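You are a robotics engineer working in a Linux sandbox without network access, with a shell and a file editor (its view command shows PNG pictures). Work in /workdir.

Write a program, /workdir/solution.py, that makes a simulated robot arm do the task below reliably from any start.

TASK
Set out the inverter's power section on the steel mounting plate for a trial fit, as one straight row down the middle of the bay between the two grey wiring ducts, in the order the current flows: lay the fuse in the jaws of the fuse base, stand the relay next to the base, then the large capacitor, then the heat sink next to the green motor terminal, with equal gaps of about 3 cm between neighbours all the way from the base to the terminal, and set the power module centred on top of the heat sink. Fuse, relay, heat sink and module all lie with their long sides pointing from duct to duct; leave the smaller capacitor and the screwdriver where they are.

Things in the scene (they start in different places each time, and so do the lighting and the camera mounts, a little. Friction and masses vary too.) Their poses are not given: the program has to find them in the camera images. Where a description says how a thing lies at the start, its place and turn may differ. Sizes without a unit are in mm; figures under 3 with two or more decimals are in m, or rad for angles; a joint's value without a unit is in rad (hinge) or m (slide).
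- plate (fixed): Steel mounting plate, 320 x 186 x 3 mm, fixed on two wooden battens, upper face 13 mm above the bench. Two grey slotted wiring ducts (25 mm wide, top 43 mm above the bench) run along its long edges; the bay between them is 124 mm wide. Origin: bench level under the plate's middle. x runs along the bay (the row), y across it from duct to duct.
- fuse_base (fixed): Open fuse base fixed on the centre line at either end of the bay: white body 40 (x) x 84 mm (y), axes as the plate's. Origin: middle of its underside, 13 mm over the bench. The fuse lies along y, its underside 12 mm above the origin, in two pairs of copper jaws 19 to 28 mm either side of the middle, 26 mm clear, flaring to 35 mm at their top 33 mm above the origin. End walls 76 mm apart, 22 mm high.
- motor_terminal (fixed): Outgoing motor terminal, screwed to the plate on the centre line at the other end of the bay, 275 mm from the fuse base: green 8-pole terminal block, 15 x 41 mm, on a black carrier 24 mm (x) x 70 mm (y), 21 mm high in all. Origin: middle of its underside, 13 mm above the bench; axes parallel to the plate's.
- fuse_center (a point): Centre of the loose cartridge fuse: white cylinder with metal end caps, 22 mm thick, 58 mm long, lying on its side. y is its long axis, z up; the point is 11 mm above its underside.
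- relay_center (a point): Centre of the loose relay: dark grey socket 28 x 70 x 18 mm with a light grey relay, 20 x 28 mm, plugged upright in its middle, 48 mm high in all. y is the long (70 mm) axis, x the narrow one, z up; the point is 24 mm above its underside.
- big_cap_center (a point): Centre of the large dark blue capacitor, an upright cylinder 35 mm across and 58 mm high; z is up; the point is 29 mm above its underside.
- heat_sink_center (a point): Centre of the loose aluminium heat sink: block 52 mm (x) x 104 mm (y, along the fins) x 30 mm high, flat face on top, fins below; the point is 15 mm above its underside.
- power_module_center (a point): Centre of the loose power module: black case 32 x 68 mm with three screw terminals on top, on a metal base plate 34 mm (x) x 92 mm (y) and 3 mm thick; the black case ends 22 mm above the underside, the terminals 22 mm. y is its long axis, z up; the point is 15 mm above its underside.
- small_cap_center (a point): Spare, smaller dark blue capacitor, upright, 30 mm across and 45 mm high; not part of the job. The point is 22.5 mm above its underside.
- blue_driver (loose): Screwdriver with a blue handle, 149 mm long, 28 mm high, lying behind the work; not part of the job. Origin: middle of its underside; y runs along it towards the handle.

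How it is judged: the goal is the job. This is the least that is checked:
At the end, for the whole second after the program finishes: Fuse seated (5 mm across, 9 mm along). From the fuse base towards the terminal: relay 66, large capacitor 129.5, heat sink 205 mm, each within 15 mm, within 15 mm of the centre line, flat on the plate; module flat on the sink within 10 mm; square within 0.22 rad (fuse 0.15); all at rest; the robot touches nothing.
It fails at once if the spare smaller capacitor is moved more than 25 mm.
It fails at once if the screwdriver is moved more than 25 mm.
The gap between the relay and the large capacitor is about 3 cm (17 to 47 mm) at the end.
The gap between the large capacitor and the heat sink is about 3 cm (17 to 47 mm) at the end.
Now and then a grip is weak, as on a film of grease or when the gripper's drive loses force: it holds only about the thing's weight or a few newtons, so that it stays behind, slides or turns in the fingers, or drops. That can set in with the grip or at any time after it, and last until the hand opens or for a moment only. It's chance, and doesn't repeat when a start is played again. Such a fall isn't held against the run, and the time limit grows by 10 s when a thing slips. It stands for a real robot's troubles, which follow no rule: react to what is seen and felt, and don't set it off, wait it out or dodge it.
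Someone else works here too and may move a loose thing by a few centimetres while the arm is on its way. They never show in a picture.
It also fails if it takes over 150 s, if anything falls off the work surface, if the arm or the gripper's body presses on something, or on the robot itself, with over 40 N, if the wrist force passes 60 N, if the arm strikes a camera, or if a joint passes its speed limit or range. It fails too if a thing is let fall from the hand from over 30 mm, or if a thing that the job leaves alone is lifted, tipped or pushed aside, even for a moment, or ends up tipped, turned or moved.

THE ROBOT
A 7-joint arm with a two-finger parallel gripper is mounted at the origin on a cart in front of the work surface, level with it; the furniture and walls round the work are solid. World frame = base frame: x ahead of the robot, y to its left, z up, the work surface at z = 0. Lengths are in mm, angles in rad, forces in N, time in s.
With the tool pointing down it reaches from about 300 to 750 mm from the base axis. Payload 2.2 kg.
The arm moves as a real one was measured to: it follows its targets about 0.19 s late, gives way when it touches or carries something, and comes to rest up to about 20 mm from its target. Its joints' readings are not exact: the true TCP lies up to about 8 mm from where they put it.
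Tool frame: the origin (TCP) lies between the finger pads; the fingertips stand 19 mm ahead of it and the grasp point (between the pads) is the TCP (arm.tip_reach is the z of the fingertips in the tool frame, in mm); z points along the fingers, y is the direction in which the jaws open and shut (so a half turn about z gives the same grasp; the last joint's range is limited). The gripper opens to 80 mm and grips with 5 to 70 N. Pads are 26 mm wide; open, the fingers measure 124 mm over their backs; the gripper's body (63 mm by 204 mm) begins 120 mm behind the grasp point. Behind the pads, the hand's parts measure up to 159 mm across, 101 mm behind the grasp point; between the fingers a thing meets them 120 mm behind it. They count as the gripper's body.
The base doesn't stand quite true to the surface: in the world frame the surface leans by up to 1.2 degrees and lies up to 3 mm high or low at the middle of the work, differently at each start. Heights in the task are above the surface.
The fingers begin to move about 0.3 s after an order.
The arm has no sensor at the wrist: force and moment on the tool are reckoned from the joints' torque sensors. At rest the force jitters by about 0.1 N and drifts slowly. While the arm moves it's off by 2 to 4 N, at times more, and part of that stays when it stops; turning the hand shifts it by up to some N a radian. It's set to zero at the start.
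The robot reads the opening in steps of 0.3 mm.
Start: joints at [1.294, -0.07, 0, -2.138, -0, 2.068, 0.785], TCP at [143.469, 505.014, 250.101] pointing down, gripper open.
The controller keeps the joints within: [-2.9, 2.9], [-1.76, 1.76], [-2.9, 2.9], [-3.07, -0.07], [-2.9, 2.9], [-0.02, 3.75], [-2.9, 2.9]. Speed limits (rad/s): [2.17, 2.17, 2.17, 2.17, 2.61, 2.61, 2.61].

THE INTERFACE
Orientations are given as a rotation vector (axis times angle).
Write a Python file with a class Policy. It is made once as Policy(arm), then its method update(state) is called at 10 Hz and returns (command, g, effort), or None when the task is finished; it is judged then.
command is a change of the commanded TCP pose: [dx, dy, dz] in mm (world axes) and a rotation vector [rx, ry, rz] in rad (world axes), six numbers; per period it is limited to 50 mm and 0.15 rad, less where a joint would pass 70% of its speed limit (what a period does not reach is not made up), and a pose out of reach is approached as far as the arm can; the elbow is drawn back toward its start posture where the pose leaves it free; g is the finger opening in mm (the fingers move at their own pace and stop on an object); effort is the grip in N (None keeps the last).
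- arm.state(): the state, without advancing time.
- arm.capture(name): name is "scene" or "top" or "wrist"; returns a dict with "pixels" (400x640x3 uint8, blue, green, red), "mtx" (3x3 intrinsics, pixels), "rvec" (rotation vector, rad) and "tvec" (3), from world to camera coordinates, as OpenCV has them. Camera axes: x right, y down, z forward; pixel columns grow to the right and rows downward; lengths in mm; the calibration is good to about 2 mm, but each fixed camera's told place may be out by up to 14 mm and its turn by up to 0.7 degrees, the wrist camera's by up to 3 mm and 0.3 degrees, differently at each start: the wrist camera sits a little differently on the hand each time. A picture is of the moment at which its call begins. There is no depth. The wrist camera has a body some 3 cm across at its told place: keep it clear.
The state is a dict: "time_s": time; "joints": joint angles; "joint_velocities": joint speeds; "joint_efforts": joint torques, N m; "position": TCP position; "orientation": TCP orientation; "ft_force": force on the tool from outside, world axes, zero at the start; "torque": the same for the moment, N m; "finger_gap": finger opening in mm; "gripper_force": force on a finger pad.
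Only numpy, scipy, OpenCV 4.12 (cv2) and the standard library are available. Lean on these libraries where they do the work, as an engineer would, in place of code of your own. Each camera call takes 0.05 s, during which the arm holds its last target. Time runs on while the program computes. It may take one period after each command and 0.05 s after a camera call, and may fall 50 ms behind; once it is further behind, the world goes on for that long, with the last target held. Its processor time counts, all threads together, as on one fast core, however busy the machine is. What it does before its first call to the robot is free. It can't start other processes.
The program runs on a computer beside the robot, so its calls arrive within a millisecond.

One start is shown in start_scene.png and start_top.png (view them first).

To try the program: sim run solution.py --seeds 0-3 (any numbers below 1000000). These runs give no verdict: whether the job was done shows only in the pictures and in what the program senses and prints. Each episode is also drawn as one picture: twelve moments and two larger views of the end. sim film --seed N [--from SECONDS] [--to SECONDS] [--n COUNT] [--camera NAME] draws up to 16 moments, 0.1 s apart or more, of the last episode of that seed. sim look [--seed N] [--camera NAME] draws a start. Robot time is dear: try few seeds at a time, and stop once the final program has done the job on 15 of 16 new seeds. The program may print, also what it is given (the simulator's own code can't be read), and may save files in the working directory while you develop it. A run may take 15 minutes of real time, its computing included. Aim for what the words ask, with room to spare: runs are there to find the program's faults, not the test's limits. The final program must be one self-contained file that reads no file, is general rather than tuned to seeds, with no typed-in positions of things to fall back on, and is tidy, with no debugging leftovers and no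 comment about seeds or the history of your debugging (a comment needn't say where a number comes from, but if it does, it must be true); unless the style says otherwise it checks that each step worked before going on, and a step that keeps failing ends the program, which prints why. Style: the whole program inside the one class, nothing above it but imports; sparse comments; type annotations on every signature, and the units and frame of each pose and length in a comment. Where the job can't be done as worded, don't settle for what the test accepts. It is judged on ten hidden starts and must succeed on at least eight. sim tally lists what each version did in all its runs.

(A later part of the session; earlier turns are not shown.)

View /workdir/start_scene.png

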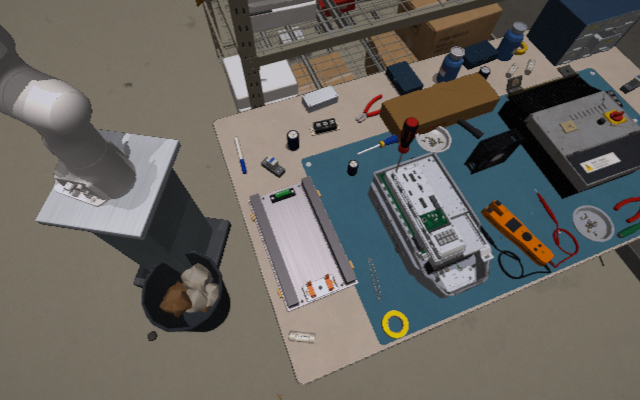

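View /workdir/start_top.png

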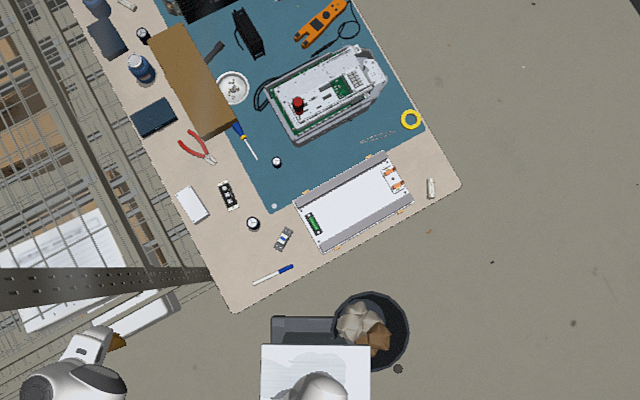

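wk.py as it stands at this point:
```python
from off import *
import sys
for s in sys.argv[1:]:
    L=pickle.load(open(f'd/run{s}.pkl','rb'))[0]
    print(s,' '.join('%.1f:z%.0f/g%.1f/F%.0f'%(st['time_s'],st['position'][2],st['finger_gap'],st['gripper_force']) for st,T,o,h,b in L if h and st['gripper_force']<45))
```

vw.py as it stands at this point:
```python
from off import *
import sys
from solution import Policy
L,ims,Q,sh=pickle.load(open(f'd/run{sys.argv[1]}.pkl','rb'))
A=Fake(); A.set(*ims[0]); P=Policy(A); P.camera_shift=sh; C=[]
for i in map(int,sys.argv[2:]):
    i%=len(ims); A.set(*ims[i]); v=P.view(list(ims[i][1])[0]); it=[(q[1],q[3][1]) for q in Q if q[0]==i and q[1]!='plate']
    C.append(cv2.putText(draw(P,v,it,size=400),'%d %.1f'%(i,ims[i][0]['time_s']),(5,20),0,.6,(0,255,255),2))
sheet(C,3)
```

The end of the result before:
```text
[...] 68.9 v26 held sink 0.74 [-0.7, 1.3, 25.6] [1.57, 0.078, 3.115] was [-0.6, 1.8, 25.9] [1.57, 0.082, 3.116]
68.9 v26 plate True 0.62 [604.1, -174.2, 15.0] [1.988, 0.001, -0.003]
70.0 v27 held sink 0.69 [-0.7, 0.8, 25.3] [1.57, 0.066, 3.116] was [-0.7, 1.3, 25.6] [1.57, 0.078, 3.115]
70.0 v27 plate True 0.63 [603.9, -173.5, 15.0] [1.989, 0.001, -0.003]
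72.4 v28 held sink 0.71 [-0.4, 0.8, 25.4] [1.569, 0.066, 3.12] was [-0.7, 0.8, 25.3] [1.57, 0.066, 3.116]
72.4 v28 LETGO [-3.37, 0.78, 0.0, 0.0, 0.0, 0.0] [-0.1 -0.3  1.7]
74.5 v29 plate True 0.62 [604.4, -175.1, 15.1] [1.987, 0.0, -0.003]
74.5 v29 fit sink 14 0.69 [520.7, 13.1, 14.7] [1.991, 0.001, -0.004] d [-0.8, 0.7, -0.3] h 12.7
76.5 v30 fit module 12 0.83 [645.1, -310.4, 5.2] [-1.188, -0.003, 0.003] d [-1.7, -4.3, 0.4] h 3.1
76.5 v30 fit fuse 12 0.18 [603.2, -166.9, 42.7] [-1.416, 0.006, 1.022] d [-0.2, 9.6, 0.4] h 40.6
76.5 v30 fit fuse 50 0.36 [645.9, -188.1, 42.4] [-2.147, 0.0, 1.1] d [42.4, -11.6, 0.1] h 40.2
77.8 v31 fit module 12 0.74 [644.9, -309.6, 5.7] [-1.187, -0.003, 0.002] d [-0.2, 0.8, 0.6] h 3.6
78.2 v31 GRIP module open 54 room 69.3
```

```bash
cd /workdir; cp d/run2.pkl d/runA.pkl; python3 wk.py 2; grep -E '^(1[0-9]|2[0-9])\.' d/run2.txt | cut -c1-150;  grep -E '^(1[0-9][0-9])\.' d/run2.txt | cut -c1-130 | head -90; python3 vw.py 2 5 6 7 8 9 10 11 17 23 42 43 44
```

View /workdir/m.png

```text
2 13.7:z100/g21.2/F4
11.4 v4 gripped 19.151999999999997 50.53570243101831 [-1.47, 1.07, 2.8, 0.0, 0.0, 0.0] [-1.8 -2.6  1.8]
15.4 v5 held fuse 0.57 [36.0, 1.2, -2.1] [1.573, -0.002, -1.943] was [1.3, 1.3, 24.8] [1.575, 0.001, -3.136]
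15.4 v5 plate True 0.62 [602.6, -175.2, 13.4] [1.987, 0.004, -0.003]
17.4 v6 held fuse 0.44 [36.1, 1.3, -2.1] [1.573, -0.003, -1.943] was [36.0, 1.2, -2.1] [1.573, -0.002, -1.943]
17.4 v6 plate True 0.66 [602.4, -175.3, 13.0] [1.987, 0.004, -0.003]
20.7 v7 held fuse 0.52 [45.3, 1.0, -22.2] [1.574, -0.017, -1.801] was [36.1, 1.3, -2.1] [1.573, -0.003, -1.943]
21.5 v8 held fuse 0.42 [45.0, 1.5, -22.2] [1.574, -0.031, -1.802] was [45.3, 1.0, -22.2] [1.574, -0.017, -1.801]
21.5 v8 plate True 0.65 [602.5, -175.3, 13.0] [1.987, 0.004, -0.002]
23.2 v9 held fuse 0.55 [40.9, 1.0, -1.2] [1.576, -0.041, -1.812] was [45.0, 1.5, -22.2] [1.574, -0.031, -1.802]
23.2 v9 plate True 0.64 [602.5, -175.0, 13.0] [1.988, 0.004, -0.002]
27.2 v10 held fuse 0.61 [31.2, 0.7, 12.6] [1.581, -0.032, -1.953] was [40.9, 1.0, -1.2] [1.576, -0.041, -1.812]
27.2 v10 LETGO [1.63, -0.91, 0.0, -0.0, -0.01, 0.0] [-0.7 -4.9  1.5]
29.2 v11 plate True 0.58 [602.8, -175.7, 13.1] [1.988, 0.004, -0.002]
29.2 v11 fit fuse 14 -0.20 [602.3, -174.3, 25.1] [1.7, 0.004, -0.002] d [-0.5, 1.3, 0.0] h 25.0
100.5 v40 held capacitor 0.89 [-44.3, -1.0, 60.2] [0.074, -0.592, 3.112] was [0.9, -0.2, 47.3] [0.065, 0.009, -3.134]
100.5 v40 LETGO [-2.8, -0.14, 0.0, -0.0, 0.01, -0.0] [-3.1 -2.8  1.6]
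102.4 v41 plate True 0.60 [604.3, -175.3, 14.7] [1.988, 0.001, -0.004]
102.4 v41 fit capacitor 14 0.94 [549.2, -56.6, 14.7] [1.878, 0.001, -0.005] d [-2.7, 0.2, 0.0] h 13.0
105.7 v42 fit fuse 12 0.34 [596.2, -172.0, 41.7] [-1.035, 0.002, 1.116] d [-7.2, 4.5, -0.6] h 40.0
105.7 v42 fit fuse 70 0.46 [587.8, -174.9, 42.0] [-1.233, 0.005, 0.993] d [-15.6, 1.6, -0.3] h 40.3
109.4 v43 plate True 0.53 [602.9, -177.7, 12.1] [1.989, 0.001, -0.005]
109.4 v43 fit fuse 197 0.39 [449.0, -95.3, -1.4] [0.403, -0.0, -0.001] d [-73.6, 112.0, 0.0] h 0.1
109.4 v43 fit fuse 197 0.44 [589.6, -183.9, 11.9] [-1.121, -0.001, 0.004] d [67.0, 23.5, 0.3] h 12.8
109.4 v43 fit fuse 197 0.43 [463.6, -106.1, 41.7] [0.499, -0.002, 0.004] d [-59.0, 101.2, 0.1] h 43.1
109.4 v43 fit fuse 197 0.47 [460.3, -114.2, 12.6] [-2.51, 0.001, 0.416] d [-62.3, 93.2, 1.5] h 14.0
109.4 v43 fit fuse 197 0.47 [461.2, -109.2, 25.7] [-2.51, 0.01, 0.415] d [-61.5, 98.1, 1.6] h 27.1
109.4 v43 fit fuse 197 0.49 [470.5, -111.3, 55.3] [-2.553, 0.021, 0.317] d [-52.1, 96.1, 1.2] h 56.7
112.6 v44 plate True 0.55 [602.4, -178.7, 11.1] [1.987, 0.002, -0.005]
112.6 v44 fit fuse 248 0.41 [457.5, -115.0, -2.2] [0.593, -0.0, -0.001] d [-107.7, 139.6, 0.0] h 0.4
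112.6 v44 fit fuse 248 0.46 [463.3, -121.6, 10.8] [0.493, -0.001, 0.006] d [-101.9, 133.1, 0.1] h 13.4
112.6 v44 fit fuse 248 0.45 [588.8, -182.5, 40.6] [-1.182, 0.0, 0.003] d [23.7, 72.2, -0.2] h 42.6
112.6 v44 fit fuse 248 0.48 [461.3, -117.6, 11.1] [-2.548, 0.013, 0.371] d [-103.9, 137.0, 0.8] h 13.7
112.6 v44 fit fuse 248 0.51 [471.4, -129.5, 23.7] [-2.55, 0.015, 0.342] d [-93.7, 125.1, 0.4] h 26.2
112.6 v44 fit fuse 248 0.51 [471.5, -115.1, 53.4] [-2.576, 0.01, 0.324] d [-93.6, 139.5, 0.1] h 55.9
117.0 v45 plate True 0.77 [605.9, -173.6, 18.4] [1.987, 0.002, -0.005]
117.0 v45 fit fuse 241 0.37 [347.5, 159.4, 4.6] [0.137, 0.0, -0.001] d [-91.8, -37.9, -0.0] h 0.4
117.0 v45 fit fuse 241 0.31 [527.8, 64.8, 17.6] [-1.264, -0.001, 0.002] d [88.6, -132.5, 0.0] h 12.5
117.0 v45 fit fuse 241 0.47 [522.7, 76.4, 47.7] [-1.177, -0.001, -0.003] d [83.4, -120.9, 0.1] h 42.6
117.0 v45 fit fuse 241 0.58 [513.2, -24.7, 17.0] [-0.859, -0.008, 0.431] d [74.0, -222.0, -0.1] h 12.1
117.0 v45 fit fuse 241 0.46 [502.2, 59.6, 31.0] [-0.914, 0.013, 0.454] d [63.0, -137.7, 0.9] h 26.0
117.0 v45 fit fuse 241 0.58 [452.3, 360.6, 57.9] [2.364, -0.026, 0.507] d [13.0, 163.3, -2.2] h 53.0
121.9 v46 plate True 0.57 [604.7, -177.6, 15.0] [1.986, 0.002, -0.005]
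121.9 v46 fit fuse 245 0.26 [689.3, -189.7, 1.6] [-1.094, 0.0, 0.003] d [140.7, -140.2, 0.0] h -0.7
121.9 v46 fit fuse 245 0.02 [612.2, -163.8, 14.6] [-1.263, 0.0, -0.011] d [63.6, -114.2, -0.0] h 12.6
121.9 v46 fit fuse 245 0.18 [433.7, -67.9, 44.6] [-0.953, 0.0, -0.004] d [-114.9, -18.3, 0.0] h 43.4
121.9 v46 fit fuse 245 0.51 [428.9, -42.4, 13.7] [0.35, 0.021, 0.446] d [-119.7, 7.2, -0.5] h 12.5
121.9 v46 fit fuse 245 0.35 [508.5, 43.0, 27.2] [-1.299, 0.002, 0.419] d [-40.1, 92.6, 0.0] h 25.6
121.9 v46 fit fuse 245 0.12 [577.8, -163.7, 54.2] [1.954, -0.028, 0.333] d [29.2, -114.2, -3.0] h 52.3
127.5 v47 fit fuse 12 0.25 [419.6, -39.3, 13.1] [0.434, -0.003, 0.492] d [-5.0, -3.3, -0.0] h 12.0
127.5 v47 fit fuse 70 0.25 [402.3, 27.0, 13.2] [0.47, 0.001, 0.492] d [-22.3, 63.0, 0.0] h 12.1
127.5 v47 LETGO [0.8, 2.71, -2.15, -0.0, 0.01, 0.0] [-0.3  0.3 -0.3]
130.9 v48 plate True 0.57 [603.8, -177.2, 14.2] [1.987, 0.001, -0.005]
130.9 v48 fit fuse 195 0.37 [392.3, 92.2, 0.4] [0.443, -0.0, 0.0] d [-43.2, 185.3, 0.0] h -0.0
130.9 v48 fit fuse 195 0.26 [568.2, -69.6, 13.4] [0.729, 0.0, 0.001] d [132.7, 23.5, 0.0] h 12.3
130.9 v48 fit fuse 195 0.32 [536.5, -206.6, 43.5] [-0.855, 0.001, 0.018] d [101.0, -113.5, 0.1] h 42.6
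130.9 v48 fit fuse 195 0.40 [568.7, -143.0, 14.5] [-2.52, 0.002, 0.448] d [133.2, -49.9, 1.6] h 13.4
130.9 v48 fit fuse 195 0.35 [566.7, -72.9, 26.0] [-2.655, 0.018, 0.425] d [131.1, 20.2, 0.1] h 24.8
130.9 v48 fit fuse 195 0.44 [525.1, -182.2, 61.0] [-2.757, -0.086, 0.421] d [89.6, -89.1, 5.1] h 60.1
133.9 v49 plate True 0.53 [602.3, -178.4, 11.0] [1.987, 0.002, -0.005]
133.9 v49 fit fuse 249 0.39 [453.0, -105.8, -2.3] [0.405, -0.0, 0.003] d [-111.4, 150.5, 0.0] h 0.5
133.9 v49 fit fuse 249 0.47 [465.5, -125.6, 10.8] [0.507, -0.002, 0.003] d [-98.9, 130.7, 0.1] h 13.5
133.9 v49 fit fuse 249 0.46 [588.7, -182.5, 40.5] [-1.194, 0.001, 0.006] d [24.3, 73.8, -0.2] h 42.6
133.9 v49 fit fuse 249 0.49 [465.5, -124.9, 11.1] [-2.531, 0.016, 0.354] d [-98.9, 131.4, 0.9] h 13.8
133.9 v49 fit fuse 249 0.51 [472.3, -131.6, 23.6] [-2.546, 0.001, 0.344] d [-92.1, 124.7, 0.3] h 26.2
133.9 v49 fit fuse 249 0.52 [484.5, -139.4, 52.8] [-2.538, -0.009, 0.374] d [-79.9, 116.9, -0.4] h 55.4
138.4 v50 plate True 0.77 [605.9, -173.7, 18.5] [1.986, 0.002, -0.005]
138.4 v50 fit fuse 241 0.39 [378.9, 71.8, 4.4] [1.423, 0.0, 0.01] d [-61.6, -123.5, -0.0] h 0.2
138.4 v50 fit fuse 241 0.41 [356.0, 62.9, 17.4] [-1.114, -0.0, -0.002] d [-84.5, -132.4, 0.0] h 13.3
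138.4 v50 fit fuse 241 0.43 [503.5, 68.6, 47.6] [-1.144, -0.0, -0.014] d [63.0, -126.7, 0.2] h 42.7
138.4 v50 fit fuse 241 0.61 [513.1, -24.7, 16.9] [-0.852, -0.022, 0.45] d [72.6, -220.0, -0.0] h 12.0
138.4 v50 fit fuse 241 0.41 [477.8, 48.9, 30.0] [1.992, 0.007, 0.31] d [37.2, -146.5, 0.1] h 25.2
138.4 v50 fit fuse 241 0.65 [453.3, 359.8, 57.5] [2.364, 0.051, 0.504] d [12.8, 164.4, -2.5] h 52.9
143.7 v51 plate True 0.57 [604.7, -177.6, 15.0] [1.985, 0.002, -0.005]
143.7 v51 fit fuse 245 0.35 [424.9, -50.5, 1.5] [0.422, 0.003, 0.003] d [-124.5, 1.2, -0.0] h 0.5
143.7 v51 fit fuse 245 0.13 [572.8, -178.9, 14.6] [-0.826, 0.0, 0.004] d [23.5, -127.1, -0.0] h 12.7
143.7 v51 fit fuse 245 0.20 [438.4, -70.1, 44.6] [-1.135, 0.001, -0.005] d [-110.9, -18.3, 0.0] h 43.5
143.7 v51 fit fuse 245 0.48 [431.6, -46.3, 13.6] [0.337, -0.004, 0.438] d [-117.8, 5.4, -0.5] h 12.5
143.7 v51 fit fuse 245 0.13 [594.3, -166.0, 26.7] [-1.066, 0.008, 0.499] d [45.0, -114.3, -0.4] h 24.8
143.7 v51 fit fuse 245 0.49 [568.3, 87.3, 60.1] [-2.78, -0.022, 0.541] d [19.0, 139.1, 3.0] h 58.4
148.2 v52 fit fuse 12 0.60 [580.2, -187.1, 25.9] [1.99, 0.0, 0.301] d [-1.4, 0.3, -0.0] h 24.1
148.2 v52 fit fuse 70 0.59 [580.2, -187.1, 25.9] [1.991, -0.0, 0.301] d [-1.4, 0.4, -0.0] h 24.1
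150.1 v53 fit fuse 12 0.61 [580.1, -186.0, 26.4] [1.997, -0.002, 0.309] d [-0.1, 1.1, 0.4] h 24.5
150.1 v53 fit fuse 60 0.61 [579.9, -186.4, 26.1] [1.982, -0.002, 0.31] d [-0.3, 0.7, 0.2] h 24.3
151.1 v53 GRIP fuse open 44 room 1.8
153.0 v53 gripped 18.9 66.99910133262165 [2.08, -1.57, 1.31, -0.0, -0.01, 0.01] [-0.7  0.1 -1.5]
154.7 v54 held fuse 0.64 [-1.2, -1.3, 23.6] [-1.564, 0.013, -3.138] was [-0.9, -2.5, 23.6] [-1.568, 0.008, -3.138]
154.7 v54 plate True 0.62 [602.8, -175.1, 13.1] [1.985, 0.002, -0.004]
156.5 v55 held fuse 0.65 [-1.2, -1.0, 23.5] [-1.564, 0.015, -3.137] was [-1.2, -1.3, 23.6] [-1.564, 0.013, -3.138]
156.5 v55 plate True 0.61 [603.2, -174.7, 13.2] [1.986, 0.003, -0.004]
```

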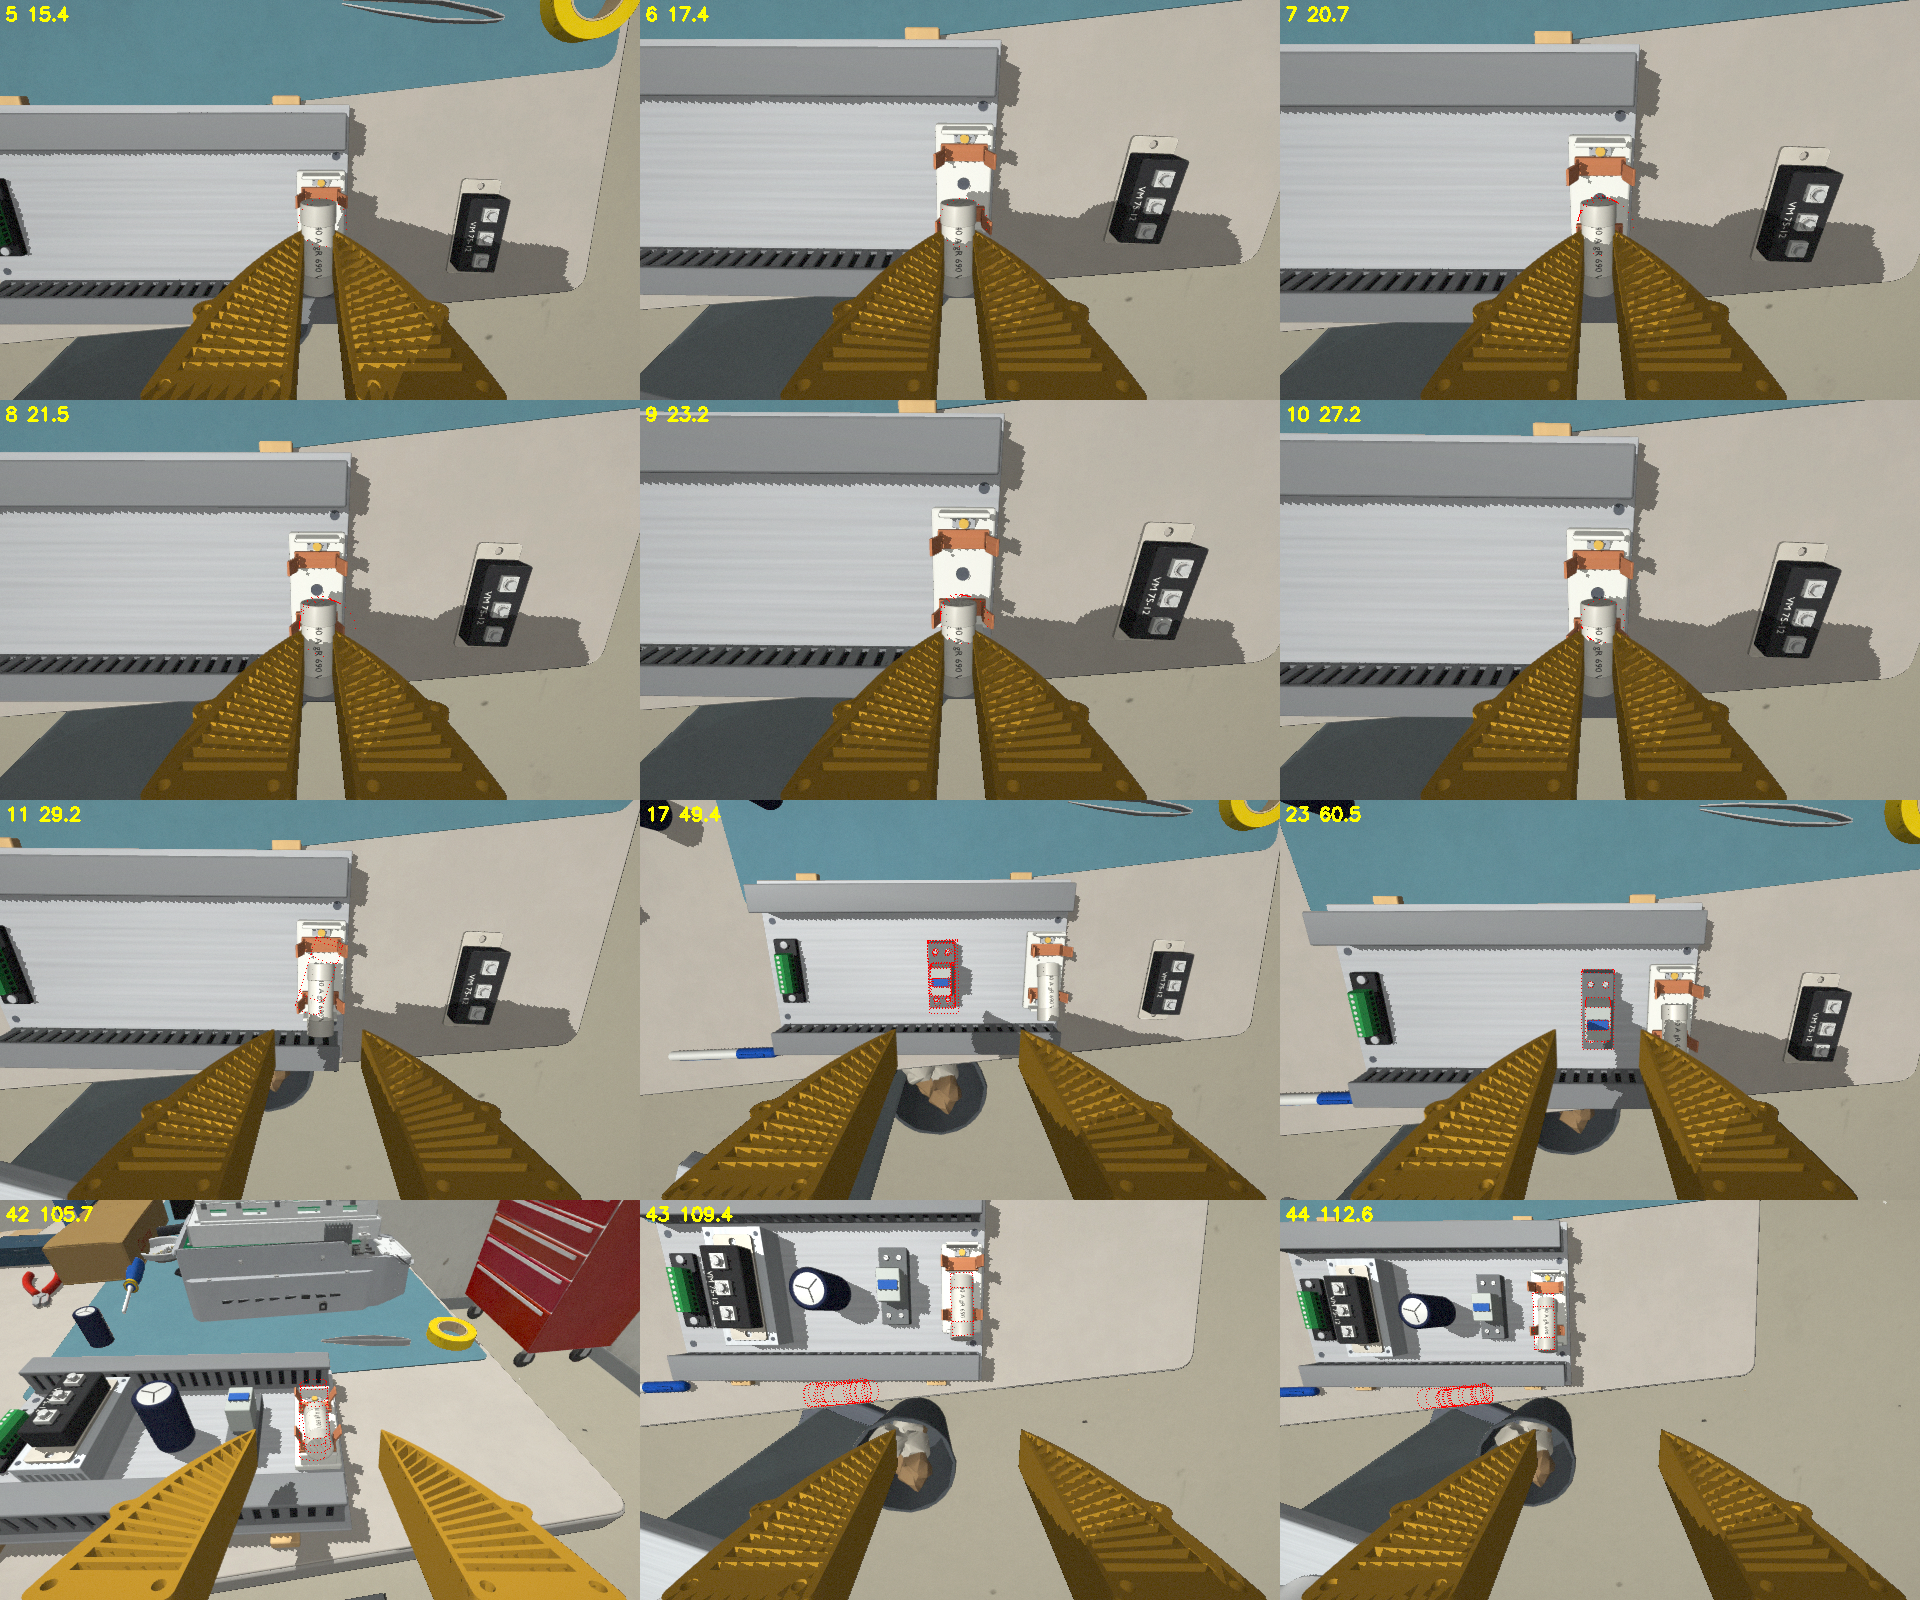

